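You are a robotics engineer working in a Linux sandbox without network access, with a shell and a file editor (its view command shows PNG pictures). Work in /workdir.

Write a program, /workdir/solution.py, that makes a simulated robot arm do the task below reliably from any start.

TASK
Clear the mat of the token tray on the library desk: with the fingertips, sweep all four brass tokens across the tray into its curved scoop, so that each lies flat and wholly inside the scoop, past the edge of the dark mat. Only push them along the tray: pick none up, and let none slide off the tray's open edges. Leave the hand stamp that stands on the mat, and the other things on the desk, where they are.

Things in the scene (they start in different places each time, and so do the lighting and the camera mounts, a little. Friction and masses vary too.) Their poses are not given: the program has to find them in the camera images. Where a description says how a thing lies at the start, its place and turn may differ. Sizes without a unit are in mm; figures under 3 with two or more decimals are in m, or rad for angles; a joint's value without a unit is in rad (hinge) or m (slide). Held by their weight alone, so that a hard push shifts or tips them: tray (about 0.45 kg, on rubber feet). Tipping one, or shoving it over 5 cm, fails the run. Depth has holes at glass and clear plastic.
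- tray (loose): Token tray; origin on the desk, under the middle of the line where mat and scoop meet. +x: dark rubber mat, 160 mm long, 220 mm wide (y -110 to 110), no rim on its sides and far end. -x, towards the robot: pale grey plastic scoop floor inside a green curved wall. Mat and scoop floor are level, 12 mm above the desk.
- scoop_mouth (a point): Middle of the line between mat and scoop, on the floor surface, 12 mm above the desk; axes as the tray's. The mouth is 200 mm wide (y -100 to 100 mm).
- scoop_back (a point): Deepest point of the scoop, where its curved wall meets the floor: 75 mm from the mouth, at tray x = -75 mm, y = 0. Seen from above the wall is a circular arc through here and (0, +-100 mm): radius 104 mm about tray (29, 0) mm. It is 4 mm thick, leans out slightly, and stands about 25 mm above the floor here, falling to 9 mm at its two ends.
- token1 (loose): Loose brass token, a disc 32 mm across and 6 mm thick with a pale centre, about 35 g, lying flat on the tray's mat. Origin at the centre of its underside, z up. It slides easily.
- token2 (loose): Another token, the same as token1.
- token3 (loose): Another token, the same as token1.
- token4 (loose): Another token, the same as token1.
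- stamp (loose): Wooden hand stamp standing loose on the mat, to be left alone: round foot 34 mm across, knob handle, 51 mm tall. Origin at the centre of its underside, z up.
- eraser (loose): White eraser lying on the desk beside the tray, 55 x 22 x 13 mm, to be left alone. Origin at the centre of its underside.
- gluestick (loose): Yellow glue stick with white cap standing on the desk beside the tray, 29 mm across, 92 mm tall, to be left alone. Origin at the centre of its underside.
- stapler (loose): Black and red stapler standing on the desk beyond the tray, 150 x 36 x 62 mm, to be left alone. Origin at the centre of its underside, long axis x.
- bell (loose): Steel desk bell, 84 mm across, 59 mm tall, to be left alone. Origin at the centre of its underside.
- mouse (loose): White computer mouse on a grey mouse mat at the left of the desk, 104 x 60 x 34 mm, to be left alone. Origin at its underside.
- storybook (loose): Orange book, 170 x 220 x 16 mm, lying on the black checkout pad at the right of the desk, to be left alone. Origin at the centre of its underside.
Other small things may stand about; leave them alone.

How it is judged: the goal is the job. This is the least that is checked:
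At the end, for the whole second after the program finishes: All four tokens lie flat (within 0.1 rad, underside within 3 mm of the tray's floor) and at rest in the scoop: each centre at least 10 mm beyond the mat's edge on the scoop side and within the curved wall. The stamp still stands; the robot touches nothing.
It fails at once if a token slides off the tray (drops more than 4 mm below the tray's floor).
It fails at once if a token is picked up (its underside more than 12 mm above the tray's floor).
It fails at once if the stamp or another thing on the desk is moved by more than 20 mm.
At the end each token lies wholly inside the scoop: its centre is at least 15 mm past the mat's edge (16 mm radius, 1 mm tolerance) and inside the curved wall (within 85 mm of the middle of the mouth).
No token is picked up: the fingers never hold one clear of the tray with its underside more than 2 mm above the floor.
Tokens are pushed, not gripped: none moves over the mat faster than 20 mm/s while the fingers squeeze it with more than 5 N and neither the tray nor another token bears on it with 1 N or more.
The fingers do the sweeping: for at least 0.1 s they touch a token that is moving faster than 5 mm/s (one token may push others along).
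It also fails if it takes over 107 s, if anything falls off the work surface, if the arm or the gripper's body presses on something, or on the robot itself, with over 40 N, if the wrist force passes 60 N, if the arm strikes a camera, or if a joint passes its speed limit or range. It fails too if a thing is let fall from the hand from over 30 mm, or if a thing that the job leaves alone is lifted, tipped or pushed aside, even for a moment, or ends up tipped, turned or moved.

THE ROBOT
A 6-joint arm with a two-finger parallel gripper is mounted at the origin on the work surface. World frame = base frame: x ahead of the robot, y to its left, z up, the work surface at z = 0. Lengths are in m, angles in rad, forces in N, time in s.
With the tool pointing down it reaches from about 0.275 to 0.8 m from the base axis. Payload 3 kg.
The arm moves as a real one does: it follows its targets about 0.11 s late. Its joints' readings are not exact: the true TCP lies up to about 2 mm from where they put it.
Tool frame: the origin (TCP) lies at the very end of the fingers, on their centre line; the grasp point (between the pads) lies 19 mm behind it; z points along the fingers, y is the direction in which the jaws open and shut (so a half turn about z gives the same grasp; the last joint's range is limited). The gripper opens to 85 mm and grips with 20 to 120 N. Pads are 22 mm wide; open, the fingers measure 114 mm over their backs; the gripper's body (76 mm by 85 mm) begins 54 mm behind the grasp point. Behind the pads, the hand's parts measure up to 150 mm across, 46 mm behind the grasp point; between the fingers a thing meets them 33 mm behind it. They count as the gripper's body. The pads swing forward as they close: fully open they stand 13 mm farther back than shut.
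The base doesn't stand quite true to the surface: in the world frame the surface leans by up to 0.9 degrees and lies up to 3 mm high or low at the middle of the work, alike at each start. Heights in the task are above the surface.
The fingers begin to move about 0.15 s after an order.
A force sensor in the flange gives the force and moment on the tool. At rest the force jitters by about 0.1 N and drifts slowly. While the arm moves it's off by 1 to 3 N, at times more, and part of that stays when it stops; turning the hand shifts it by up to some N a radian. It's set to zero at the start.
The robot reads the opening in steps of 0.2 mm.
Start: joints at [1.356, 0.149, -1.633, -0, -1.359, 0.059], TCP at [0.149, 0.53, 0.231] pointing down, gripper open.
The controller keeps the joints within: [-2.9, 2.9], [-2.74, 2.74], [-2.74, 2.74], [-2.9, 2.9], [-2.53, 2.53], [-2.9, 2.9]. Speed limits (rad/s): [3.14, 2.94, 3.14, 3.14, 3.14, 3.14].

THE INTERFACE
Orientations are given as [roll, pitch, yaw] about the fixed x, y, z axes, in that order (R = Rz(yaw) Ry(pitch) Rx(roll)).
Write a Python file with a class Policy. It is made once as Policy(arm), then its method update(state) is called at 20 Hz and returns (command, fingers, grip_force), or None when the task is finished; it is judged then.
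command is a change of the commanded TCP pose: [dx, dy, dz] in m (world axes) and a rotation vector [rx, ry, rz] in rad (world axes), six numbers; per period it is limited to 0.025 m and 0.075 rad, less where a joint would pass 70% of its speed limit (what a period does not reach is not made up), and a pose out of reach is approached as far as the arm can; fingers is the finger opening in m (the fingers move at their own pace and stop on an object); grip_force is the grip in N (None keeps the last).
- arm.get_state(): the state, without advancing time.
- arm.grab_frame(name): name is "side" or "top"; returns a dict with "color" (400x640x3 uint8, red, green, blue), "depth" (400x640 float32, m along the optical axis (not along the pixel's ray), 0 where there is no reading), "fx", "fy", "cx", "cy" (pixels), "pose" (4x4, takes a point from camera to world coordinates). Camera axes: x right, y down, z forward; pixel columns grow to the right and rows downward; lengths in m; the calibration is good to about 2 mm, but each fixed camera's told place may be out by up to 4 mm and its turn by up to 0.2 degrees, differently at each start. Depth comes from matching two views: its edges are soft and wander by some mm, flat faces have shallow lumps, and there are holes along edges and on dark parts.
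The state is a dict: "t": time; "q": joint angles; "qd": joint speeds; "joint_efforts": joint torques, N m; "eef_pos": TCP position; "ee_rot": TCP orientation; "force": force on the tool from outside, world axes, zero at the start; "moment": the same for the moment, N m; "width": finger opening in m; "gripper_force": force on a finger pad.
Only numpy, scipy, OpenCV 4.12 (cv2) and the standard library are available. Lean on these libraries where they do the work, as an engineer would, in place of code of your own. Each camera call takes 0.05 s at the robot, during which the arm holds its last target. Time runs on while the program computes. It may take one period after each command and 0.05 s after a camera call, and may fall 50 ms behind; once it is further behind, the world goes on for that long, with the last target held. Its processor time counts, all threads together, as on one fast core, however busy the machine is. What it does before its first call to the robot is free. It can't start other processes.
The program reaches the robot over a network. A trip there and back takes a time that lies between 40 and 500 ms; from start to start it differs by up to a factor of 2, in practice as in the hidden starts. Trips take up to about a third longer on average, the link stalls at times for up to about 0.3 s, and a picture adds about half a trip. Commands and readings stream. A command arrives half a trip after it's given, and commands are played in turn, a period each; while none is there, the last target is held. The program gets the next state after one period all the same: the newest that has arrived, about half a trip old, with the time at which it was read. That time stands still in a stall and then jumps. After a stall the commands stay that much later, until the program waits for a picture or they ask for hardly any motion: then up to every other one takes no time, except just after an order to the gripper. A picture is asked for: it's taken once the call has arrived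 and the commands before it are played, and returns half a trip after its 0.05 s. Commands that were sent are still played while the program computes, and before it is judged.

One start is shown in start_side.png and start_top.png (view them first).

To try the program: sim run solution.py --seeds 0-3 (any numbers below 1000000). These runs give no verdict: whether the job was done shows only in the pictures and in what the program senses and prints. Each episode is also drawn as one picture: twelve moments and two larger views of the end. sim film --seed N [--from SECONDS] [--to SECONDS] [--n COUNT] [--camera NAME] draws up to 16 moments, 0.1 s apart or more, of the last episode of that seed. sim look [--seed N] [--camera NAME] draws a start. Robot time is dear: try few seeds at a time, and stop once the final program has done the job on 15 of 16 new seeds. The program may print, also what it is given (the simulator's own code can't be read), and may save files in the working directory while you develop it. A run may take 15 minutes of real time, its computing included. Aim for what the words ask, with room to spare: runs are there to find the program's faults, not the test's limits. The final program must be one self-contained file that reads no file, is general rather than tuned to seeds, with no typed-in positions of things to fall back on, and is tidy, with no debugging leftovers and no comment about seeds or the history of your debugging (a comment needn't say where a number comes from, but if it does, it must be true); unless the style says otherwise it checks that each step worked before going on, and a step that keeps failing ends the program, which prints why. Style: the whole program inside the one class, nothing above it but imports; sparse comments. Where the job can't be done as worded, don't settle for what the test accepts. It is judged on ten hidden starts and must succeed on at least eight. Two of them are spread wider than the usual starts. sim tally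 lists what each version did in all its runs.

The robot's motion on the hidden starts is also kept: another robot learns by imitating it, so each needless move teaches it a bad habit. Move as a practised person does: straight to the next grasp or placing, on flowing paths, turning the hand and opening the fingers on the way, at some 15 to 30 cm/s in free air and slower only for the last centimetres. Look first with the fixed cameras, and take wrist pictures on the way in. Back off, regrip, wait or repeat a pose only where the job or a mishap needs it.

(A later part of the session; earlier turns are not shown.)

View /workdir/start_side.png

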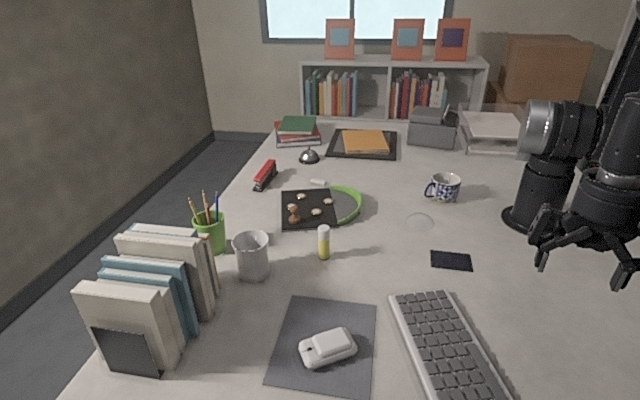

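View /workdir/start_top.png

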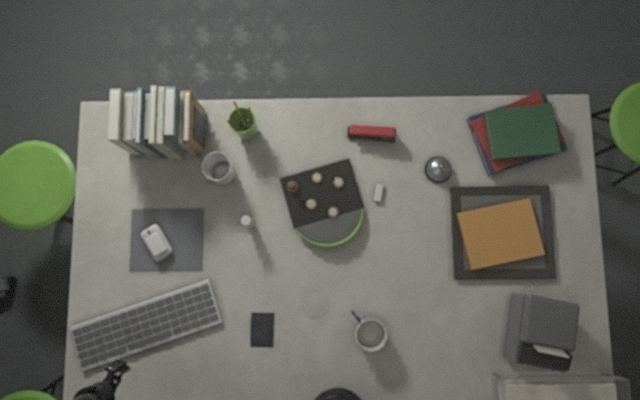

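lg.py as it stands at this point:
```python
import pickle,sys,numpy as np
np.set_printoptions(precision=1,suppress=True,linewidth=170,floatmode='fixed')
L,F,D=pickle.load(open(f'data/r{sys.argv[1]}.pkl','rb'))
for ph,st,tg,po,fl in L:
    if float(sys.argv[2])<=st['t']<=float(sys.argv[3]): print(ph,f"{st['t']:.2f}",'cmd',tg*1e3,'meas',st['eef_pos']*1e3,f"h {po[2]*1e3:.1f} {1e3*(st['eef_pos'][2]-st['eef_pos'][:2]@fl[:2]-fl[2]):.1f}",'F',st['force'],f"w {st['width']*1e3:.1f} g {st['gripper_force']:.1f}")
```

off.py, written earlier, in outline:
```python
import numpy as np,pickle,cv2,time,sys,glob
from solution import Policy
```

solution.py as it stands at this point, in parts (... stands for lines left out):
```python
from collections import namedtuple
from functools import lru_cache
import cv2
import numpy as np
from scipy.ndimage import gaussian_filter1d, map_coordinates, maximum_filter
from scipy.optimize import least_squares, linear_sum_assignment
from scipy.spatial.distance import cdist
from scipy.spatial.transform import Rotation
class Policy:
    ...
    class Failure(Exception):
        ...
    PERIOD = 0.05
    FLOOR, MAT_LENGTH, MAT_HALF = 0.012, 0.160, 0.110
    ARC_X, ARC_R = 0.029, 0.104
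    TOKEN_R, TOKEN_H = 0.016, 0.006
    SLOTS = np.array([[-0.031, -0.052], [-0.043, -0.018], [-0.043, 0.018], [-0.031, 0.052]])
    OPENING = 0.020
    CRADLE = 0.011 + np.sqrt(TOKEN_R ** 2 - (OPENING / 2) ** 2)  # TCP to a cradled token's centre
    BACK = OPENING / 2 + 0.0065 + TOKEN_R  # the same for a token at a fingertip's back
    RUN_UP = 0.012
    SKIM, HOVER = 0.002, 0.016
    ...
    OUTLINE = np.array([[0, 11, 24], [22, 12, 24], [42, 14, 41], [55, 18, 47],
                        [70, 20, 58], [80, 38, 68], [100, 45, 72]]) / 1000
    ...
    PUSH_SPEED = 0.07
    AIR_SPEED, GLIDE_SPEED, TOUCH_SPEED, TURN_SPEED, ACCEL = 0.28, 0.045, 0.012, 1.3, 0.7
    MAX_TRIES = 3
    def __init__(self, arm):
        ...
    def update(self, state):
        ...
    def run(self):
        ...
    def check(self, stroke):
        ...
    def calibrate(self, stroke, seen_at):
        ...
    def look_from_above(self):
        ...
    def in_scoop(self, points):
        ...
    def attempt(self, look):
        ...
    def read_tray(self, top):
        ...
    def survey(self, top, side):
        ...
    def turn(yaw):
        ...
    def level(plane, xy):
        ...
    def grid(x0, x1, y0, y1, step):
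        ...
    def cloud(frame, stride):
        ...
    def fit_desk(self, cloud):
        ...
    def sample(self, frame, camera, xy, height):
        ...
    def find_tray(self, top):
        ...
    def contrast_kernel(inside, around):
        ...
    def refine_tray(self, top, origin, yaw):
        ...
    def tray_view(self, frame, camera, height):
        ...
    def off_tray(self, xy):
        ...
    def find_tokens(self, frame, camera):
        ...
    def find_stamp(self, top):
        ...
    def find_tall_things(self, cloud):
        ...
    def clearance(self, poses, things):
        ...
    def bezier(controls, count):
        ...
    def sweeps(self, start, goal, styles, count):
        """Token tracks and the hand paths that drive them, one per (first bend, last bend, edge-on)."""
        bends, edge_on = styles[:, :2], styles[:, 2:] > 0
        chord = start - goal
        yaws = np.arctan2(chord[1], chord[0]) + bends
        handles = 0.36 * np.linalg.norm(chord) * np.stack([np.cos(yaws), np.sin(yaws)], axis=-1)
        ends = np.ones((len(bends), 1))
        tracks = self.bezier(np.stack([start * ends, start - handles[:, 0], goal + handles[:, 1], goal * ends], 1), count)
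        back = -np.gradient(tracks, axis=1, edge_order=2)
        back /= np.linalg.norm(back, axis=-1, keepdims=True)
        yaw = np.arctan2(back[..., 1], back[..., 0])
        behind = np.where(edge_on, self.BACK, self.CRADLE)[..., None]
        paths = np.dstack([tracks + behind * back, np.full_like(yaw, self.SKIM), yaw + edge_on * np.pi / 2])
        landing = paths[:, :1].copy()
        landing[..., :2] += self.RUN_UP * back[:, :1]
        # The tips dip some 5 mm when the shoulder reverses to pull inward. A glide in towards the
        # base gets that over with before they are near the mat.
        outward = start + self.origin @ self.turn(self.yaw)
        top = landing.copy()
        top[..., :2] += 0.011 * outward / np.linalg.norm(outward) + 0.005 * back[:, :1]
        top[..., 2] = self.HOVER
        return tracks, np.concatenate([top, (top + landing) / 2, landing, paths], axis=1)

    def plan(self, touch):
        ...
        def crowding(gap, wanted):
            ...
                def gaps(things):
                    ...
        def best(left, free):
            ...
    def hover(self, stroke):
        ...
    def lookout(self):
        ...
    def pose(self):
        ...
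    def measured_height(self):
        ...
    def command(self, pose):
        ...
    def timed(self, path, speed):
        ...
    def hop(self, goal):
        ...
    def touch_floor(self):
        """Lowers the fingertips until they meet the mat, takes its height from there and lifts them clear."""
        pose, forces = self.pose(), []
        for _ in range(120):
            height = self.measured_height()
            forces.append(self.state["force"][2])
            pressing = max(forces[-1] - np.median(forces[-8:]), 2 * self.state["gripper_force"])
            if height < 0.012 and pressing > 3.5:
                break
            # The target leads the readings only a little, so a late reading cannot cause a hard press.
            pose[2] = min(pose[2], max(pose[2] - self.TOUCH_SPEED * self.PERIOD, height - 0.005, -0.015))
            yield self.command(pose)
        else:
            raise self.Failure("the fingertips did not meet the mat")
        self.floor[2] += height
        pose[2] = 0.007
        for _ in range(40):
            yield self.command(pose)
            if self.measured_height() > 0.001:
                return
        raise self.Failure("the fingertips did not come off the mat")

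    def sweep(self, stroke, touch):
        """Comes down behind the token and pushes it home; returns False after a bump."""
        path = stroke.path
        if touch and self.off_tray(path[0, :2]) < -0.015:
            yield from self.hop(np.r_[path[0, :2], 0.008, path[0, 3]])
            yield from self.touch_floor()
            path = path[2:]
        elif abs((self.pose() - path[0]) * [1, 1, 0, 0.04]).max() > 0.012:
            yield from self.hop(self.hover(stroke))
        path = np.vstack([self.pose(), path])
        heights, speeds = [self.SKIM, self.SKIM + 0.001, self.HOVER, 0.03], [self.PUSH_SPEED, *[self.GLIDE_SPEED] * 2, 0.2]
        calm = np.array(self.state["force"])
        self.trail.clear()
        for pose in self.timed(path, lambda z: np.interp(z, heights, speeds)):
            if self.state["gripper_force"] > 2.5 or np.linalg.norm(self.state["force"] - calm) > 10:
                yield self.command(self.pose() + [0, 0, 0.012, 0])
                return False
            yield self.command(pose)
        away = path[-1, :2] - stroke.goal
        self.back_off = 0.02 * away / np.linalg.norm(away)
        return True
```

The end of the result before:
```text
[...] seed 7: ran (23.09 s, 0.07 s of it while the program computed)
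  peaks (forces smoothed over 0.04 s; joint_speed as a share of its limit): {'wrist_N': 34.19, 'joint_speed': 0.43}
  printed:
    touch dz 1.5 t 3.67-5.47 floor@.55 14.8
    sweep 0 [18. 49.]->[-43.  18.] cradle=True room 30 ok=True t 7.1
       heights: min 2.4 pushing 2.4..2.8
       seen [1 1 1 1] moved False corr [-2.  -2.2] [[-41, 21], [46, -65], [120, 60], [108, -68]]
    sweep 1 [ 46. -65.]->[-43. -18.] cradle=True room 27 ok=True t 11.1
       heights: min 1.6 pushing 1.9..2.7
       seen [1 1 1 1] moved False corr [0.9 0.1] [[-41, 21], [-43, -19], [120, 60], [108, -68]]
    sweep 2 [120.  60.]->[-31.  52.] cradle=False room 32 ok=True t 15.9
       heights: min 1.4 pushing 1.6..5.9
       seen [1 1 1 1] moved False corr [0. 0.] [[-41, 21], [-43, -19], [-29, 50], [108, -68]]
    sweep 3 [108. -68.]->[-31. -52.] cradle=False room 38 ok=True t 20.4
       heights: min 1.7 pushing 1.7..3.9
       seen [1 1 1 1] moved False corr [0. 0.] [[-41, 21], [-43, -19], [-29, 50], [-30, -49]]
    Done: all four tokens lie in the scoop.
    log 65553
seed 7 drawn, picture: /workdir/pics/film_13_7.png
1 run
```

```bash
cd /workdir; python3 lg.py 65553 3.4 6.2 | cut -c1-140; python3 lg.py 65553 12.3 16.6
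```

View /workdir/pics/film_13_7.png

```text
hop 3.42 cmd [593.9  36.4  35.0] meas [549.0  83.8 121.9] h 21.9 108.5 F [-0.6 -0.9  1.4] w 20.1 g 0.0
hop 3.47 cmd [594.4  35.8  28.9] meas [555.5  76.8 115.4] h 15.8 102.0 F [-0.0 -2.6  1.0] w 20.1 g 0.0
hop 3.53 cmd [594.6  35.7  24.6] meas [565.3  66.1 103.8] h 11.5 90.5 F [ 1.0 -1.3  1.4] w 20.1 g 0.0
hop 3.58 cmd [594.6  35.6  22.0] meas [572.1  58.7  94.2] h 8.9 80.9 F [-0.1 -1.1  0.6] w 20.1 g 0.0
hop 3.63 cmd [594.6  35.6  21.1] meas [578.1  52.0  83.7] h 8.0 70.5 F [-0.7 -0.9 -0.8] w 20.1 g 0.0
touch 3.67 cmd [594.6  35.6  21.1] meas [582.3  47.3  74.5] h 8.0 61.3 F [ 0.0 -1.8 -0.7] w 20.1 g 0.0
touch 3.73 cmd [594.6  35.6  21.1] meas [586.7  42.1  61.7] h 8.0 48.6 F [-0.1 -2.1 -0.3] w 20.1 g 0.0
touch 3.77 cmd [594.6  35.6  21.1] meas [588.6  39.4  53.2] h 8.0 40.0 F [ 0.4 -2.6 -0.8] w 20.1 g 0.0
touch 3.83 cmd [594.6  35.6  21.1] meas [590.1  37.3  44.1] h 8.0 30.9 F [-0.0 -1.5 -0.2] w 20.1 g 0.0
touch 3.86 cmd [594.6  35.6  21.1] meas [590.8  36.4  38.8] h 8.0 25.7 F [-0.5 -2.4  0.2] w 20.1 g 0.0
touch 3.89 cmd [594.6  35.6  21.1] meas [591.3  35.9  34.3] h 8.0 21.2 F [-0.2 -1.9  1.0] w 20.1 g 0.0
touch 3.94 cmd [594.6  35.6  21.1] meas [592.1  35.6  29.0] h 8.0 15.9 F [ 0.1 -2.4  0.3] w 20.1 g 0.0
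touch 4.01 cmd [594.6  35.6  20.5] meas [592.8  35.6  24.5] h 7.4 11.4 F [ 0.2 -1.7 -0.7] w 20.1 g 0.0
touch 4.06 cmd [594.6  35.6  19.9] meas [593.2  35.7  23.0] h 6.8 9.9 F [-0.0 -1.2 -0.5] w 20.1 g 0.0
touch 4.13 cmd [594.6  35.6  19.3] meas [593.9  35.8  22.6] h 6.2 9.5 F [-0.7 -2.0  0.3] w 20.1 g 0.0
touch 4.17 cmd [594.6  35.6  18.7] meas [594.3  35.8  22.7] h 5.6 9.6 F [-0.6 -2.3  0.5] w 20.1 g 0.0
touch 4.22 cmd [594.6  35.6  18.1] meas [594.6  35.8  22.8] h 5.0 9.7 F [-0.7 -2.7 -0.0] w 20.1 g 0.0
touch 4.28 cmd [594.6  35.6  17.7] meas [594.9  35.9  22.7] h 4.6 9.6 F [-0.3 -2.5  0.2] w 20.1 g 0.0
touch 4.33 cmd [594.6  35.6  17.2] meas [594.9  35.9  22.2] h 4.1 9.1 F [-0.7 -2.1  0.1] w 20.1 g 0.0
touch 4.38 cmd [594.6  35.6  16.7] meas [594.9  35.9  21.7] h 3.6 8.6 F [-0.1 -2.2  0.7] w 20.1 g 0.0
touch 4.42 cmd [594.6  35.6  16.1] meas [595.0  35.9  20.9] h 3.0 7.8 F [ 0.1 -2.2  0.2] w 20.1 g 0.0
touch 4.47 cmd [594.6  35.6  15.5] meas [595.0  35.9  20.2] h 2.4 7.1 F [ 1.0 -1.5 -0.1] w 20.1 g 0.0
touch 4.52 cmd [594.6  35.6  14.9] meas [595.0  35.9  19.6] h 1.8 6.5 F [ 0.1 -1.8  0.8] w 20.1 g 0.0
touch 4.58 cmd [594.6  35.6  14.3] meas [595.0  35.9  18.9] h 1.2 5.8 F [-0.2 -1.2  0.8] w 20.1 g 0.0
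touch 4.62 cmd [594.6  35.6  13.7] meas [595.0  35.9  18.4] h 0.6 5.3 F [-0.2 -1.1  0.8] w 20.1 g 0.0
touch 4.68 cmd [594.6  35.6  13.1] meas [595.1  35.9  17.9] h -0.0 4.8 F [ 0.5 -0.7  0.2] w 20.1 g 0.0
touch 4.73 cmd [594.6  35.6  12.5] meas [595.2  35.9  17.4] h -0.6 4.3 F [-0.0 -1.2  1.1] w 20.1 g 0.0
touch 4.78 cmd [594.6  35.6  12.0] meas [595.3  35.9  17.0] h -1.1 3.9 F [-0.2 -2.0  0.9] w 20.1 g 0.0
touch 4.83 cmd [594.6  35.6  11.5] meas [595.4  35.9  16.5] h -1.6 3.4 F [-0.2 -1.4  1.5] w 20.1 g 0.0
touch 4.88 cmd [594.6  35.6  11.0] meas [595.5  35.9  16.0] h -2.1 2.9 F [ 0.1 -1.6  1.4] w 20.1 g 0.0
touch 4.93 cmd [594.6  35.6  10.5] meas [595.6  35.9  15.5] h -2.6 2.4 F [-0.1 -2.6  0.7] w 20.1 g 0.0
touch 4.97 cmd [594.6  35.6  10.0] meas [595.7  35.9  15.0] h -3.1 1.9 F [ 0.0 -1.9  0.9] w 20.1 g 0.0
touch 5.03 cmd [594.6  35.6  21.6] meas [595.7  36.0  14.6] h 7.0 -0.0 F [-2.3 -1.5 15.4] w 20.1 g 7.3
touch 5.08 cmd [594.6  35.6  21.6] meas [595.7  36.0  14.6] h 7.0 -0.0 F [-2.3 -1.1 19.0] w 20.1 g 8.9
touch 5.12 cmd [594.6  35.6  21.6] meas [595.7  36.0  14.5] h 7.0 -0.1 F [-4.2 -1.4 22.0] w 20.1 g 10.3
touch 5.18 cmd [594.6  35.6  21.6] meas [595.7  36.0  14.5] h 7.0 -0.2 F [-5.5 -1.4 27.8] w 20.1 g 13.5
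touch 5.23 cmd [594.6  35.6  21.6] meas [595.7  36.0  14.4] h 7.0 -0.2 F [-6.2 -1.3 33.7] w 20.1 g 16.3
touch 5.28 cmd [594.6  35.6  21.6] meas [595.8  36.0  14.4] h 7.0 -0.2 F [-7.7 -1.6 35.6] w 20.1 g 17.2
touch 5.33 cmd [594.6  35.6  21.6] meas [595.8  36.0  14.5] h 7.0 -0.1 F [-8.4 -2.0 23.0] w 20.1 g 11.1
touch 5.37 cmd [594.6  35.6  21.6] meas [595.6  35.9  14.9] h 7.0 0.3 F [ 0.1 -2.1  0.8] w 20.1 g 0.2
touch 5.42 cmd [594.6  35.6  21.6] meas [595.3  35.9  15.5] h 7.0 0.9 F [ 0.4 -1.5  0.3] w 20.1 g 0.0
sweep 5.47 cmd [593.8  35.5  21.4] meas [594.7  35.8  16.0] h 6.7 1.4 F [ 0.3 -1.2 -0.0] w 20.1 g 0.0
sweep 5.53 cmd [591.8  35.3  20.7] meas [594.1  35.8  16.9] h 6.1 2.2 F [-0.1 -1.1 -0.3] w 20.1 g 0.0
sweep 5.58 cmd [589.7  35.0  20.1] meas [594.0  35.8  17.7] h 5.4 3.1 F [-0.9 -1.1 -0.2] w 20.1 g 0.0
sweep 5.61 cmd [587.5  34.8  19.4] meas [594.1  35.8  18.4] h 4.8 3.7 F [-0.7 -1.7 -0.9] w 20.1 g 0.0
sweep 5.64 cmd [585.4  34.6  18.8] meas [594.2  35.8  18.9] h 4.1 4.3 F [ 0.3 -2.0 -0.6] w 20.1 g 0.0
sweep 5.71 cmd [583.3  34.3  18.1] meas [594.4  35.8  20.0] h 3.4 5.4 F [ 0.4 -2.0  0.2] w 20.1 g 0.0
sweep 5.78 cmd [581.1  34.1  17.4] meas [595.2  35.9  21.9] h 2.7 7.3 F [ 0.5 -1.5  0.7] w 20.1 g 0.0
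sweep 5.83 cmd [578.2  33.7  16.7] meas [594.6  35.8  22.9] h 2.0 8.2 F [ 0.2 -1.6  0.2] w 20.1 g 0.0
sweep 5.88 cmd [574.9  32.8  16.7] meas [592.3  35.6  22.8] h 2.0 8.1 F [ 1.1 -1.8  0.4] w 20.1 g 0.0
sweep 5.92 cmd [571.5  31.9  16.7] meas [589.9  35.3  22.1] h 2.0 7.5 F [-0.3 -1.6  0.1] w 20.1 g 0.0
sweep 5.97 cmd [568.1  31.0  16.8] meas [588.0  35.1  21.3] h 2.0 6.6 F [-0.1 -2.3  0.1] w 20.1 g 0.0
sweep 6.02 cmd [564.8  30.1  16.8] meas [585.9  34.8  20.3] h 2.0 5.6 F [ 0.2 -2.1  0.8] w 20.1 g 0.0
sweep 6.08 cmd [561.4  29.3  16.8] meas [583.3  34.5  19.1] h 2.0 4.5 F [ 0.2 -1.9  0.1] w 20.1 g 0.0
sweep 6.13 cmd [558.1  28.4  16.8] meas [581.0  34.3  18.4] h 2.0 3.7 F [ 0.6 -1.6  0.2] w 20.1 g 0.0
sweep 6.17 cmd [554.7  27.5  16.8] meas [578.7  34.0  17.8] h 2.0 3.1 F [ 0.4 -1.0 -0.6] w 20.1 g 0.0
hop 12.32 cmd [702.4   3.6  43.2] meas [594.2 -29.7  95.7] h 29.2 81.2 F [-2.8 -2.0  0.7] w 20.1 g 0.0
hop 12.38 cmd [703.8   4.0  37.5] meas [607.1 -26.3  96.4] h 23.5 81.9 F [-3.3 -2.7  0.5] w 20.1 g 0.0
hop 12.43 cmd [704.3   4.2  33.4] meas [620.1 -22.8  96.2] h 19.4 81.8 F [-2.6 -2.8  0.1] w 20.1 g 0.0
hop 12.47 cmd [704.4   4.2  30.9] meas [633.0 -19.3  95.2] h 16.9 80.8 F [-3.8 -3.6  0.6] w 20.1 g 0.0
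hop 12.53 cmd [704.4   4.2  30.0] meas [645.8 -15.7  93.1] h 16.0 78.8 F [-3.2 -2.7  0.3] w 20.1 g 0.0
sweep 12.57 cmd [705.2   4.3  29.9] meas [658.5 -12.2  89.9] h 16.0 75.7 F [-3.5 -2.6  0.7] w 20.1 g 0.0
sweep 13.11 cmd [703.7   4.4  28.6] meas [703.9   3.4  33.4] h 14.6 19.4 F [-3.8 -1.9  1.0] w 20.1 g 0.0
sweep 13.16 cmd [702.0   4.4  27.1] meas [704.0   3.6  32.9] h 13.1 18.9 F [-2.9 -2.1  0.8] w 20.1 g 0.0
sweep 13.22 cmd [700.3   4.5  25.6] meas [704.1   3.9  32.4] h 11.6 18.5 F [-3.2 -2.3  0.5] w 20.1 g 0.0
sweep 13.28 cmd [698.7   4.5  24.2] meas [704.1   4.0  32.1] h 10.1 18.1 F [-3.4 -2.5  0.4] w 20.1 g 0.0
sweep 13.31 cmd [697.0   4.6  22.7] meas [704.3   4.1  31.9] h 8.7 17.9 F [-3.0 -2.6  0.9] w 20.1 g 0.0
sweep 13.38 cmd [695.3   4.7  21.2] meas [704.7   4.3  31.5] h 7.2 17.5 F [-3.6 -2.5  0.5] w 20.1 g 0.0
sweep 13.40 cmd [693.6   4.7  19.7] meas [705.0   4.4  31.4] h 5.7 17.4 F [-3.9 -2.4  0.0] w 20.1 g 0.0
sweep 13.43 cmd [691.9   4.8  18.3] meas [705.8   4.5  31.5] h 4.2 17.5 F [-2.9 -2.6  0.8] w 20.1 g 0.0
sweep 13.52 cmd [690.2   4.8  16.8] meas [706.1   4.8  30.2] h 2.7 16.2 F [-3.1 -2.5  1.2] w 20.1 g 0.0
sweep 13.57 cmd [687.2   5.2  16.1] meas [703.5   4.8  26.8] h 2.0 12.8 F [-2.6 -2.2  0.3] w 20.1 g 0.0
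sweep 13.61 cmd [683.7   5.8  16.1] meas [701.3   4.8  24.3] h 2.0 10.3 F [-3.1 -1.3  0.1] w 20.1 g 0.0
sweep 13.68 cmd [680.3   6.3  16.1] meas [697.0   4.8  19.6] h 2.0 5.6 F [-2.7 -2.8 -0.6] w 20.1 g 0.0
sweep 13.70 cmd [676.8   6.9  16.1] meas [695.7   4.8  18.4] h 2.0 4.4 F [-3.1 -2.3 -0.9] w 20.1 g 0.0
sweep 13.75 cmd [673.4   7.4  16.2] meas [693.6   4.8  17.0] h 2.0 2.9 F [-3.2 -2.1 -0.2] w 20.1 g 0.0
sweep 13.82 cmd [669.9   8.0  16.2] meas [691.3   4.9  16.1] h 2.0 2.0 F [-2.4 -1.8  0.3] w 20.1 g 0.0
sweep 13.88 cmd [666.5   8.6  16.2] meas [689.5   5.1  15.7] h 2.0 1.7 F [-2.6 -2.1 -0.0] w 20.1 g 0.0
sweep 13.92 cmd [663.0   9.1  16.2] meas [687.4   5.4  15.5] h 2.0 1.4 F [-2.5 -2.2 -0.7] w 20.1 g 0.0
sweep 13.97 cmd [659.5   9.7  16.2] meas [683.7   5.9  15.5] h 2.0 1.4 F [-2.0 -1.5 -0.7] w 20.1 g 0.0
sweep 14.02 cmd [656.1  10.2  16.3] meas [680.8   6.3  15.8] h 2.0 1.6 F [-2.1 -2.0 -0.3] w 20.1 g 0.0
sweep 14.05 cmd [652.6  10.8  16.3] meas [678.5   6.7  16.0] h 2.0 1.9 F [-2.5 -2.7 -0.7] w 20.1 g 0.0
sweep 14.08 cmd [649.2  11.3  16.3] meas [676.2   7.1  16.3] h 2.0 2.1 F [-2.9 -2.1 -0.6] w 20.1 g 0.1
sweep 14.18 cmd [645.7  11.9  16.3] meas [670.1   8.2  16.8] h 2.0 2.7 F [-3.7 -2.6  0.4] w 20.1 g 0.1
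sweep 14.22 cmd [642.3  12.4  16.3] meas [667.2   8.7  17.0] h 2.0 2.8 F [-3.8 -2.1  0.5] w 20.1 g 0.1
sweep 14.23 cmd [638.8  13.0  16.4] meas [666.1   8.9  17.0] h 2.0 2.8 F [-3.1 -2.4  0.3] w 20.1 g 0.1
sweep 14.28 cmd [635.4  13.6  16.4] meas [662.6   9.4  17.0] h 2.0 2.8 F [-2.9 -1.5  0.5] w 20.1 g 0.1
sweep 14.35 cmd [631.9  14.1  16.4] meas [658.0  10.2  17.0] h 2.0 2.8 F [-2.3 -2.8 -0.4] w 20.1 g 0.2
sweep 14.40 cmd [628.5  14.7  16.4] meas [654.6  10.7  17.0] h 2.0 2.7 F [-1.8 -2.0  0.7] w 20.1 g 0.2
sweep 14.47 cmd [625.0  15.2  16.4] meas [649.4  11.5  17.0] h 2.0 2.7 F [-2.8 -2.1  0.7] w 20.1 g 0.2
sweep 14.53 cmd [621.5  15.8  16.4] meas [646.0  12.1  17.1] h 2.0 2.7 F [-2.8 -1.4 -0.1] w 20.1 g 0.3
sweep 14.57 cmd [618.1  16.3  16.5] meas [643.1  12.6  17.1] h 2.0 2.7 F [-2.1 -2.5 -0.3] w 20.1 g 0.2
sweep 14.61 cmd [614.6  16.9  16.5] meas [640.2  13.0  17.1] h 2.0 2.7 F [-2.7 -1.8 -0.7] w 20.1 g 0.3
sweep 14.67 cmd [611.2  17.5  16.5] meas [636.1  13.7  17.0] h 2.0 2.7 F [-2.2 -2.0  0.3] w 20.1 g 0.2
sweep 14.72 cmd [607.7  18.0  16.5] meas [632.1  14.3  17.0] h 2.0 2.6 F [-2.7 -2.5  0.6] w 20.1 g 0.2
sweep 14.78 cmd [604.3  18.6  16.5] meas [628.6  14.9  17.0] h 2.0 2.6 F [-2.5 -2.2  1.0] w 20.1 g 0.3
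sweep 14.82 cmd [600.8  19.1  16.6] meas [625.1  15.4  17.0] h 2.0 2.6 F [-1.9 -2.7  1.3] w 20.1 g 0.2
sweep 14.88 cmd [597.4  19.7  16.6] meas [621.7  16.0  17.1] h 2.0 2.6 F [-1.9 -2.6  0.9] w 20.1 g 0.3
sweep 14.92 cmd [593.9  20.2  16.6] meas [618.8  16.4  17.1] h 2.0 2.6 F [-1.4 -1.7  1.8] w 20.1 g 0.3
sweep 14.96 cmd [590.4  20.8  16.6] meas [615.9  16.9  17.1] h 2.0 2.6 F [-1.9 -2.9  0.1] w 20.1 g 0.3
sweep 15.03 cmd [587.0  21.3  16.6] meas [611.3  17.7  17.1] h 2.0 2.6 F [-2.5 -1.9  0.5] w 20.1 g 0.3
sweep 15.07 cmd [583.5  21.9  16.7] meas [607.8  18.2  17.1] h 2.0 2.6 F [-2.0 -1.8  0.9] w 20.1 g 0.2
sweep 15.12 cmd [580.1  22.5  16.7] meas [605.0  18.7  17.1] h 2.0 2.6 F [-2.1 -2.3  0.3] w 20.1 g 0.2
sweep 15.17 cmd [576.6  23.0  16.7] meas [601.5  19.2  17.2] h 2.0 2.6 F [-2.5 -1.8 -0.1] w 20.1 g 0.2
sweep 15.22 cmd [573.2  23.6  16.7] meas [598.1  19.8  17.2] h 2.0 2.6 F [-2.2 -2.2  0.4] w 20.1 g 0.2
sweep 15.22 cmd [569.7  24.1  16.7] meas [598.1  19.8  17.2] h 2.0 2.6 F [-2.2 -2.2  0.4] w 20.1 g 0.2
sweep 15.32 cmd [566.3  24.7  16.8] meas [591.2  20.9  17.2] h 2.0 2.6 F [-1.7 -2.4  1.3] w 20.1 g 0.3
sweep 15.36 cmd [562.8  25.2  16.8] meas [588.3  21.4  17.2] h 2.0 2.6 F [-2.5 -2.5  0.4] w 20.1 g 0.2
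sweep 15.41 cmd [559.4  25.8  16.8] meas [584.8  21.9  17.3] h 2.0 2.6 F [-2.9 -1.5  0.1] w 20.1 g 0.2
sweep 15.47 cmd [555.9  26.4  16.8] meas [580.2  22.7  17.3] h 2.0 2.6 F [-2.2 -1.9  0.4] w 20.1 g 0.2
sweep 15.53 cmd [552.4  26.9  16.8] meas [576.8  23.2  17.3] h 2.0 2.6 F [-3.2 -1.8  0.5] w 20.1 g 0.3
sweep 15.57 cmd [549.0  27.5  16.9] meas [573.9  23.7  17.3] h 2.0 2.6 F [-3.1 -2.0  1.3] w 20.1 g 0.2
sweep 15.62 cmd [545.5  28.0  16.9] meas [569.8  24.3  17.3] h 2.0 2.6 F [-1.9 -3.1  0.3] w 20.1 g 0.3
sweep 15.67 cmd [542.1  28.6  16.9] meas [566.9  24.8  17.3] h 2.0 2.6 F [-2.7 -2.9  0.6] w 20.1 g 0.2
sweep 15.72 cmd [538.6  29.1  16.9] meas [562.9  25.5  17.4] h 2.0 2.6 F [-2.3 -2.3  0.1] w 20.1 g 0.2
sweep 15.77 cmd [535.2  29.7  16.9] meas [560.0  25.9  17.4] h 2.0 2.6 F [-2.2 -1.9  0.7] w 20.1 g 0.2
sweep 15.82 cmd [531.7  30.2  16.9] meas [556.5  26.5  17.4] h 2.0 2.6 F [-2.5 -1.5 -0.1] w 20.1 g 0.1
sweep 15.88 cmd [529.1  30.7  17.0] meas [552.5  27.1  17.4] h 2.0 2.5 F [-2.3 -1.6  0.4] w 20.1 g 0.1
sweep 15.93 cmd [528.3  30.8  17.0] meas [549.0  27.7  17.4] h 2.0 2.5 F [-3.1 -1.6 -0.1] w 20.1 g 0.1
hop 15.94 cmd [528.4  30.8  17.8] meas [547.8  27.9  17.4] h 2.8 2.5 F [-3.3 -2.0  0.6] w 20.1 g 0.1
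hop 15.99 cmd [529.0  30.6  20.2] meas [544.4  28.4  17.4] h 5.3 2.5 F [-2.7 -2.1  0.6] w 20.1 g 0.0
hop 16.07 cmd [530.0  30.2  24.2] meas [538.6  29.3  17.4] h 9.3 2.5 F [-3.6 -2.3  0.7] w 20.1 g 0.0
hop 16.12 cmd [531.7  29.3  29.7] meas [535.8  29.8  17.5] h 14.8 2.5 F [-3.0 -0.9  0.4] w 20.1 g 0.0
hop 16.15 cmd [534.3  27.6  36.6] meas [533.6  30.2  17.5] h 21.7 2.6 F [-2.7 -1.3  0.2] w 20.1 g 0.0
hop 16.22 cmd [538.0  24.7  44.4] meas [530.1  30.7  17.6] h 29.5 2.7 F [-3.3 -2.0 -0.8] w 20.1 g 0.0
hop 16.25 cmd [543.0  20.1  52.9] meas [529.1  30.9  17.8] h 38.0 2.9 F [-3.6 -1.7 -0.4] w 20.1 g 0.0
hop 16.32 cmd [549.4  13.6  61.4] meas [529.1  31.1  19.1] h 46.6 4.1 F [-2.6 -2.5 -0.1] w 20.1 g 0.0
hop 16.36 cmd [557.1   5.5  69.1] meas [529.4  31.1  19.9] h 54.4 4.9 F [-2.4 -2.3 -0.2] w 20.1 g 0.0
hop 16.39 cmd [565.1  -3.6  75.5] meas [529.1  31.1  20.8] h 60.7 5.9 F [-2.3 -2.4 -0.3] w 20.1 g 0.0
hop 16.48 cmd [573.4 -13.2  80.4] meas [528.1  31.0  27.0] h 65.8 12.0 F [-4.3 -2.6 -1.0] w 20.1 g 0.0
hop 16.48 cmd [581.9 -23.2  84.2] meas [528.4  31.0  28.0] h 69.6 13.0 F [-3.8 -1.4 -0.7] w 20.1 g 0.0
hop 16.55 cmd [590.4 -33.6  86.8] meas [533.0  29.5  38.1] h 72.2 23.2 F [-3.0 -0.5 -0.7] w 20.1 g 0.0
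```

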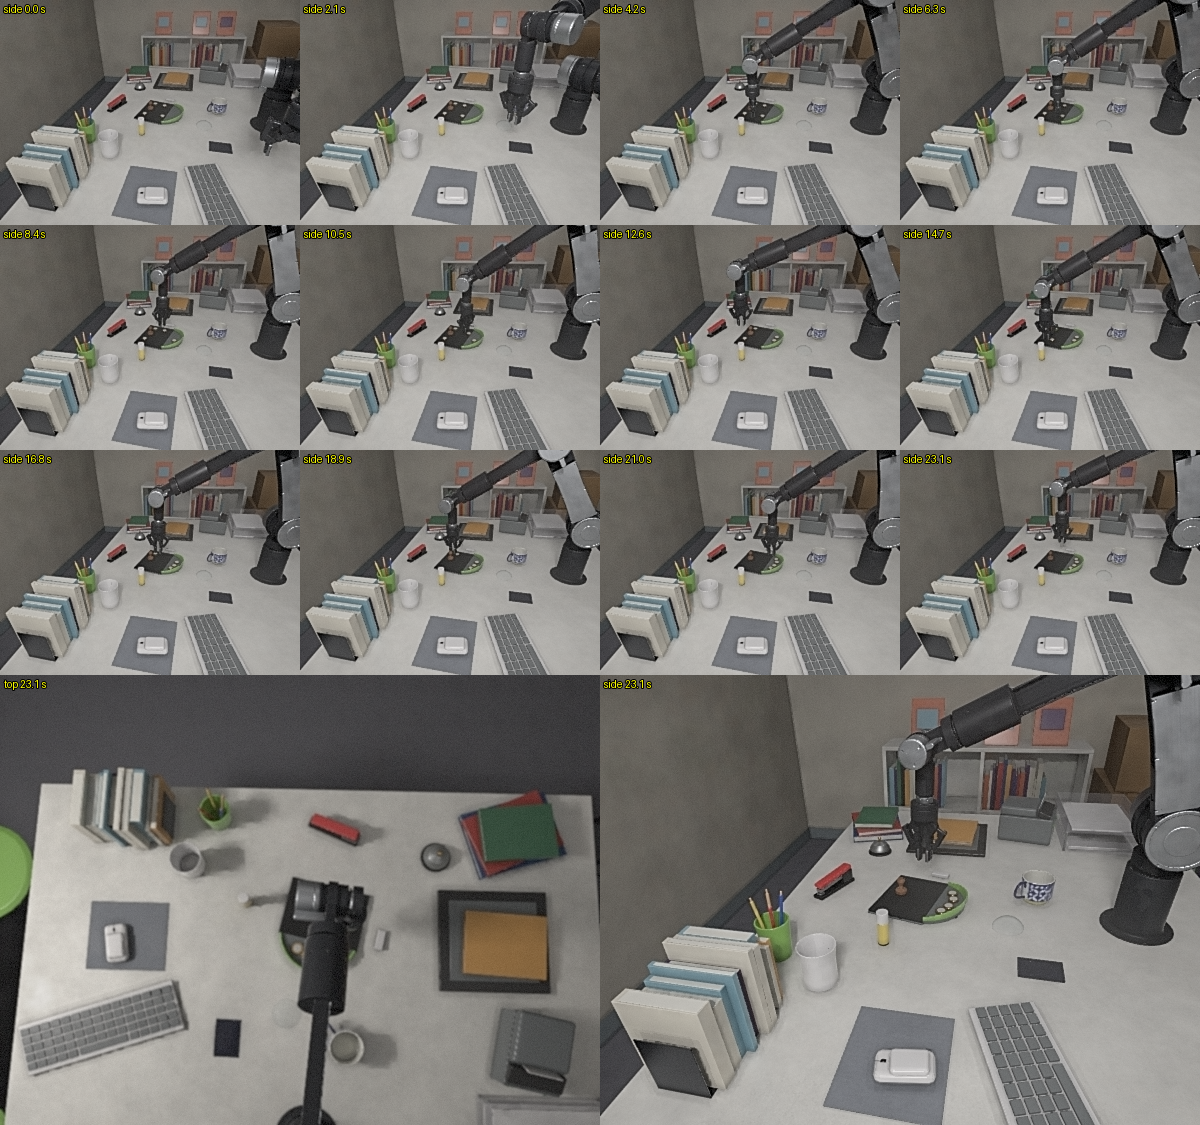

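```bash
cd /workdir; python3 - <<'E'
s=open('solution.py').read()
def rep(a,b):
    global s
    assert s.count(a)==1,a
    s=s.replace(a,b)
rep("height - 0.005, -0.015","height - 0.0037, -0.015")
rep("path[0, :2], 0.008, path","path[0, :2], 0.006, path")
rep("        landing[..., :2] += self.RUN_UP * back[:, :1]\n","        landing[..., :2] += self.RUN_UP * back[:, :1]\n        landing[..., 2] += 0.002\n")
rep('["gripper_force"] > 2.5','["gripper_force"] > 2')
open('solution.py','w').write(s)
E
cat > rnd.py <<'E'
import numpy as np,cv2,sys
from solution import Policy
from off import draw
rng=np.random.default_rng(0);ims=[]
for name,sx,sp in (('usual',(.1,.122),.058),('wide',(.06,.13),.054)):
  rooms=[];tok=[];land=[];fail=0;eo=0;bad=[]
  for n in range(150):
    st=np.array([rng.uniform(*sx),rng.uniform(-.082,.082)]);pts=[st]
    while len(pts)<5:
        q=np.array([rng.uniform(-.008,.127),rng.uniform(-.083,.083)])
        if np.linalg.norm(np.array(pts)-q,axis=1).min()>sp and (q[0]>.02 or abs(q[1])<.065): pts.append(q)
    p=Policy(None);p.pose=lambda:np.array([0,0,0,1.3]);p.yaw=rng.uniform(-.45,.45);p.origin=np.array([.55,rng.uniform(-.13,.13)]);p.tokens=np.array(pts[1:]);p.obstacles=np.array([[*st,.015,.017],[*st,.051,.012]])
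    try: plan=p.plan(True)
    except p.Failure: fail+=1;bad.append((-1,draw(p,[p.Stroke(i,np.zeros((70,4))+9,p.tokens[i],0) for i in range(4)])));continue
    r=min(p.clearance(s.path,p.obstacles).min() for s in plan);rooms.append(r);eo+=sum(not s.cradled for s in plan)
    T=p.tokens.copy();g=1;l=1
    for s in plan:
        o=np.c_[np.delete(T,s.token,0),np.tile([.006,.016],(3,1))];c=p.clearance(s.path,o);g=min(g,c[2:].min());l=min(l,c[2].min());T[s.token]=s.goal
    tok.append(g);land.append(l);bad.append((min(r,l+.008),draw(p,plan)))
  pc=lambda a:(np.percentile(a,[0,2,10,25,50])*1e3).round(1)
  print(name,'fail',fail,'stamp',pc(rooms),'tok',pc(tok),'land',pc(land),'edge-on',eo/150)
  bad.sort(key=lambda b:b[0]);ims+=[b[1] for b in bad[:8]]
cv2.imwrite('a.png',np.vstack([np.hstack(ims[i:i+4]) for i in range(0,16,4)]))
E
OMP_NUM_THREADS=1 python3 rnd.py
```

View /workdir/a.png

```text
usual fail 0 stamp [ 2.7 10.6 15.  17.7 20.6] tok [-0.   2.4  4.9  5.8  7. ] land [ 4.4  6.   7.9  9.7 12.6] edge-on 0.8666666666666667
wide fail 0 stamp [ 3.7  8.1 13.7 15.8 19.5] tok [-1.2  0.5  2.8  5.1  6.6] land [ 3.4  5.5  7.3  9.  11.9] edge-on 1.56
```

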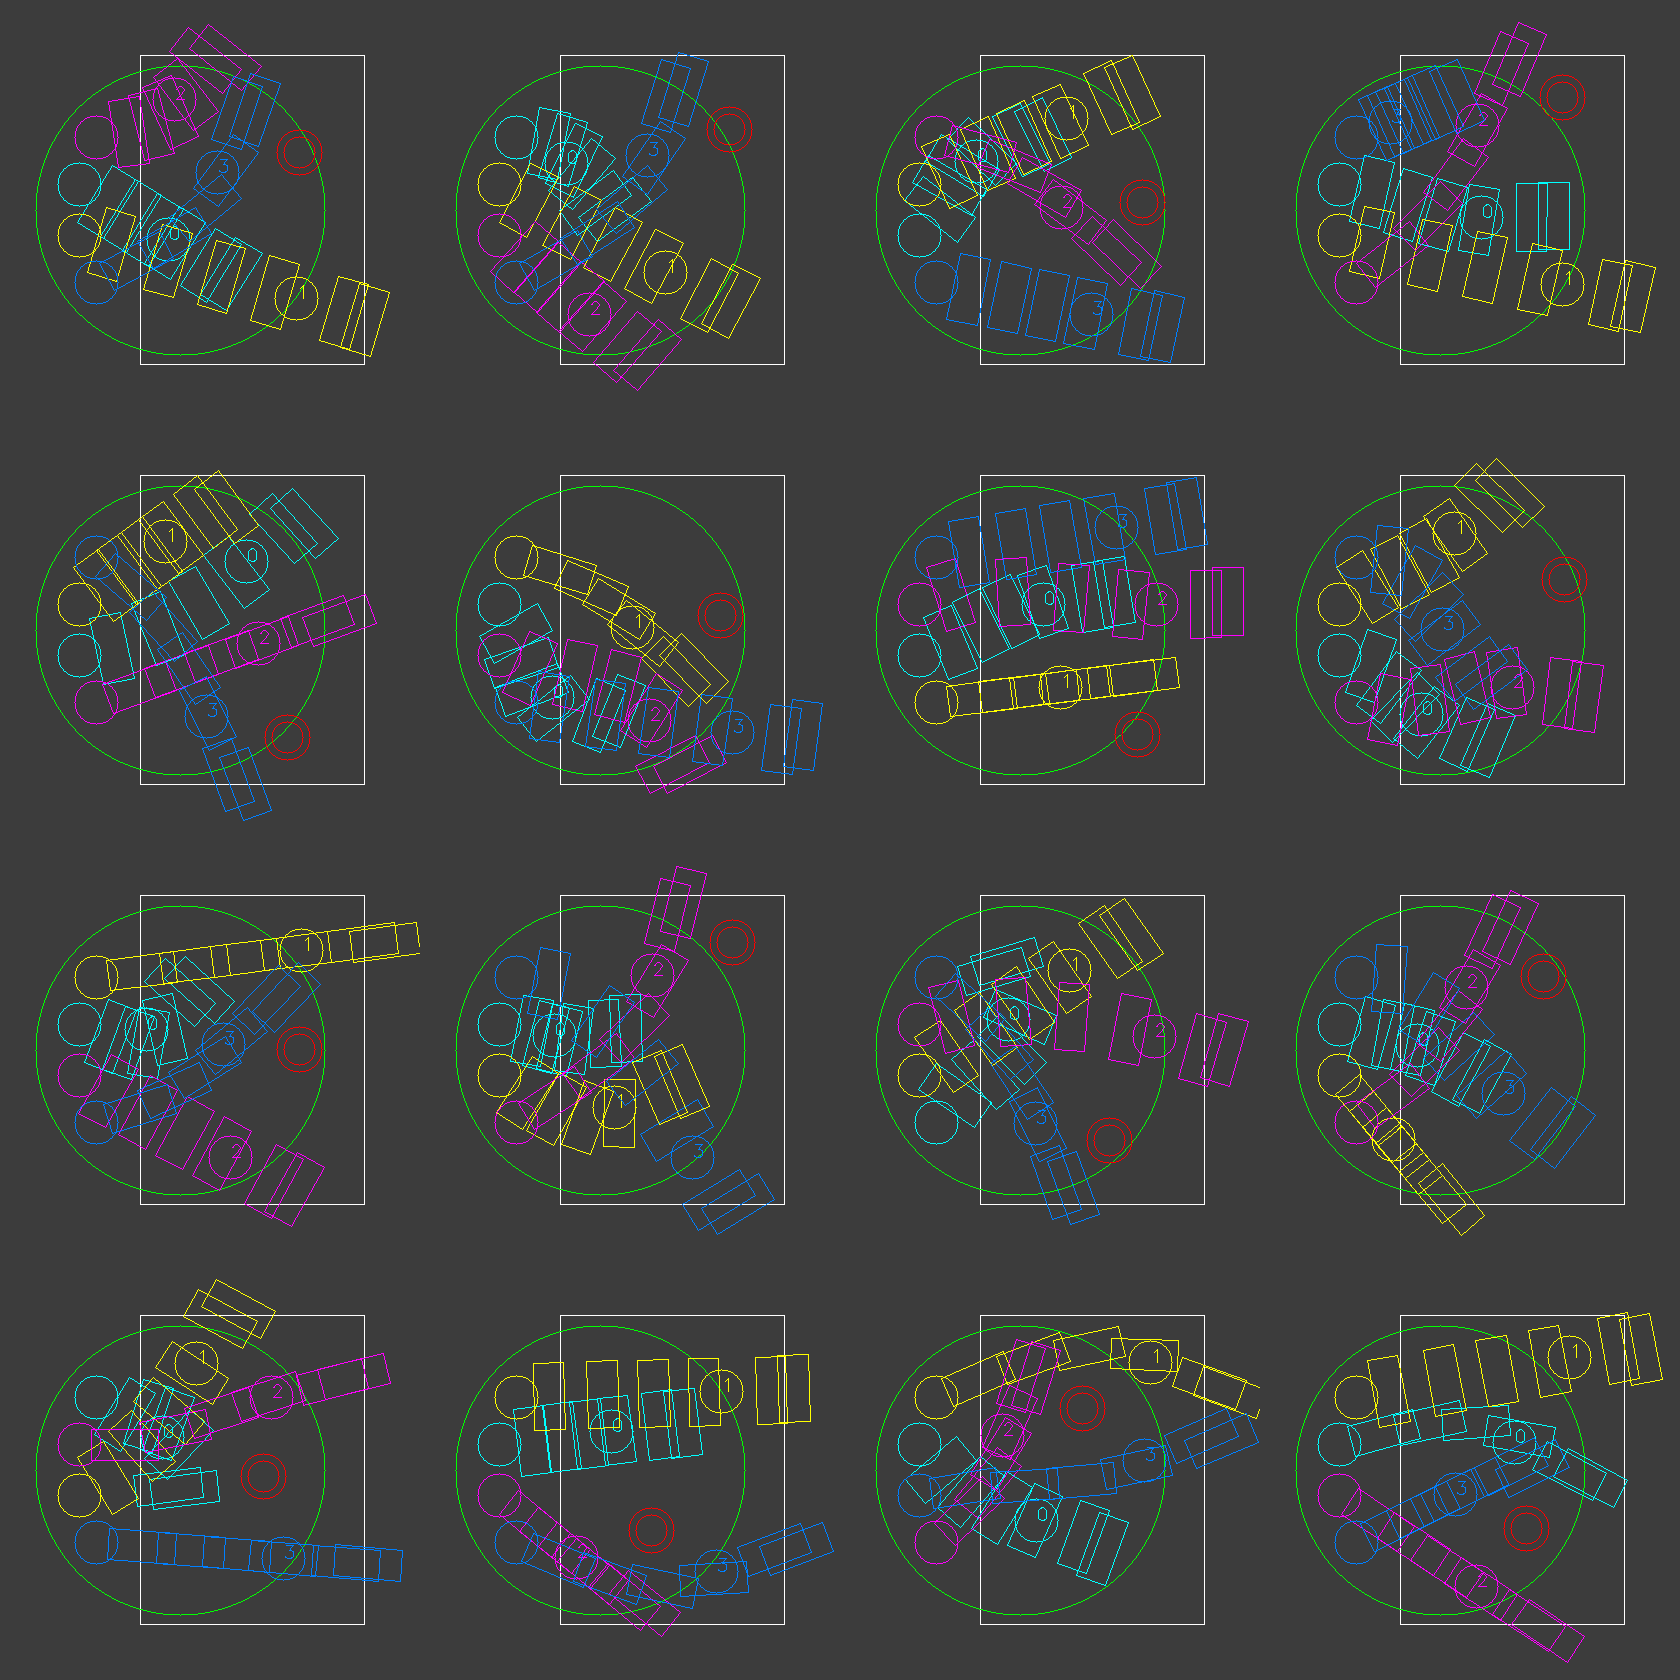

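```bash
cd /workdir; cat solution.py dbg_tail.py > dbg.py; sim run dbg.py --seeds 0-3
```

```text
seed 0: ran (27.21 s, 0.06 s of it while the program computed)
  peaks (forces smoothed over 0.04 s; joint_speed as a share of its limit): {'wrist_N': 18.97, 'joint_speed': 0.44}
  printed:
    touch dz 2.0 t 4.15-5.90 floor@.55 15.2
    sweep 1 [40.  7.]->[-31.  52.] cradle=True room 48 ok=True t 7.8
       heights: min 2.5 pushing 2.5..3.6
       seen [1 1 1 1] moved True corr [0. 0.] [[59, 81], [106, -103], [95, -67], [27, -57]]
    touch dz 0.0 t 10.31-12.37 floor@.55 15.2
    sweep 3 [ 27. -57.]->[-31. -52.] cradle=True room 85 ok=True t 14.4
       heights: min 2.5 pushing 2.5..3.5
       seen [1 1 1 1] moved True corr [ 3.4 -1.9] [[59, 81], [-29, 55], [95, -67], [-34, -53]]
    sweep 0 [59. 81.]->[-43. -18.] cradle=False room 16 ok=True t 18.9
       heights: min 2.4 pushing 2.4..3.0
       seen [1 1 1 1] moved False corr [0. 0.] [[-37, -18], [-29, 55], [95, -67], [-34, -53]]
    sweep 2 [ 95. -67.]->[-43.  18.] cradle=False room 66 ok=True t 24.3
       heights: min 2.0 pushing 2.0..3.2
       seen [1 1 1 1] moved False corr [0. 0.] [[-37, -18], [-29, 55], [-40, 19], [-34, -53]]
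    Done: all four tokens lie in the scoop.
    log 7652
seed 1: ran (21.75 s)
  peaks (forces smoothed over 0.04 s; joint_speed as a share of its limit): {'wrist_N': 22.17, 'joint_speed': 0.35}
  printed:
    touch dz 1.8 t 3.21-4.66 floor@.55 14.7
    sweep 2 [27. 50.]->[-43.  18.] cradle=True room 83 ok=True t 6.4
       heights: min 2.5 pushing 2.5..3.6
       seen [1 1 1 1] moved False corr [ 0.7 -5.6] [[24, -56], [99, 6], [-41, 24], [121, 71]]
    sweep 0 [ 24. -56.]->[-43. -18.] cradle=True room 22 ok=True t 10.5
       heights: min 2.4 pushing 2.4..2.9
       seen [1 1 1 1] moved False corr [-0.3  0.3] [[-42, -19], [99, 6], [-41, 24], [121, 71]]
    sweep 1 [99.  6.]->[-31. -52.] cradle=True room 21 ok=True t 14.6
       heights: min 2.4 pushing 2.4..2.9
       seen [1 1 1 1] moved False corr [-0.2  0.1] [[-42, -19], [-30, -52], [-41, 24], [121, 71]]
    sweep 3 [121.  71.]->[-31.  52.] cradle=True room 74 ok=True t 19.2
       heights: min 2.4 pushing 2.4..3.0
       seen [1 1 1 1] moved False corr [0.1 0.1] [[-42, -19], [-30, -52], [-41, 24], [-31, 52]]
    Done: all four tokens lie in the scoop.
    log 27474
seed 2: ran (30.27 s)
  peaks (forces smoothed over 0.04 s; joint_speed as a share of its limit): {'wrist_N': 21.67, 'joint_speed': 0.38}
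  printed:
    touch dz 3.3 t 3.98-5.77 floor@.55 17.9
    sweep 2 [54. 12.]->[-43.  18.] cradle=True room 36 ok=True t 8.2
       heights: min 2.7 pushing 2.7..3.5
       seen [1 1 1 1] moved True corr [0. 0.] [[108, 74], [113, 3], [1, 23], [13, -54]]
    touch dz -3.3 t 10.68-13.53 floor@.55 14.6
    sweep 2 [ 1. 23.]->[-43.  18.] cradle=True room 68 ok=True t 14.9
       heights: min 2.4 pushing 2.4..3.3
       seen [1 1 1 1] moved False corr [-7.3 -4.3] [[108, 74], [113, 3], [-37, 25], [13, -54]]
    sweep 0 [108.  74.]->[-31.  52.] cradle=True room 61 ok=True t 19.4
       heights: min 2.3 pushing 2.3..3.3
       seen [1 1 1 1] moved False corr [-0.3 -0.2] [[-30, 53], [113, 3], [-37, 25], [13, -54]]
    sweep 3 [ 13. -54.]->[-43. -18.] cradle=True room 23 ok=True t 22.7
       heights: min 2.3 pushing 2.3..2.9
       seen [1 1 1 1] moved False corr [ 0.3 -0.8] [[-30, 53], [113, 3], [-37, 25], [-44, -16]]
    sweep 1 [113.   3.]->[-31. -52.] cradle=True room 17 ok=True t 27.5
       heights: min 2.5 pushing 2.5..3.1
       seen [1 1 1 1] moved False corr [0.1 0.3] [[-30, 53], [-31, -53], [-37, 25], [-44, -16]]
    Done: all four tokens lie in the scoop.
    log 34906
seed 3: ran (22.27 s, 0.07 s of it while the program computed)
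  peaks (forces smoothed over 0.04 s; joint_speed as a share of its limit): {'wrist_N': 20.92, 'joint_speed': 0.45}
  printed:
    touch dz -2.2 t 4.07-6.24 floor@.55 14.4
    sweep 3 [ -5. -25.]->[-43. -18.] cradle=True room 80 ok=True t 7.5
       heights: min 2.4 pushing 2.4..3.5
       seen [1 0 0 1] moved False corr [-1.2 -2.9] [[30, 39], [87, -68], [120, 17], [-41, -15]]
    sweep 0 [30. 39.]->[-31.  52.] cradle=True room 23 ok=True t 10.6
       heights: min 2.5 pushing 2.5..3.2
       seen [1 1 0 1] moved False corr [-0.3  0.8] [[-29, 55], [87, -68], [120, 17], [-41, -15]]
    sweep 1 [ 87. -68.]->[-31. -52.] cradle=True room 62 ok=True t 14.6
       heights: min 2.4 pushing 2.4..3.2
       seen [1 1 0 1] moved False corr [-0.1 -0.3] [[-29, 55], [-30, -51], [120, 17], [-41, -15]]
    sweep 2 [120.  17.]->[-43.  18.] cradle=False room 34 ok=True t 19.6
       heights: min 2.4 pushing 2.4..2.9
       seen [1 1 1 1] moved False corr [0. 0.] [[-29, 55], [-30, -51], [-43, 18], [-41, -15]]
    Done: all four tokens lie in the scoop.
    log 66414
seed 0 drawn, picture: /workdir/pics/film_17_0.png
seed 1 drawn, picture: /workdir/pics/film_17_1.png
seed 2 drawn, picture: /workdir/pics/film_17_2.png
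seed 3 drawn, picture: /workdir/pics/film_17_3.png
4 run
```

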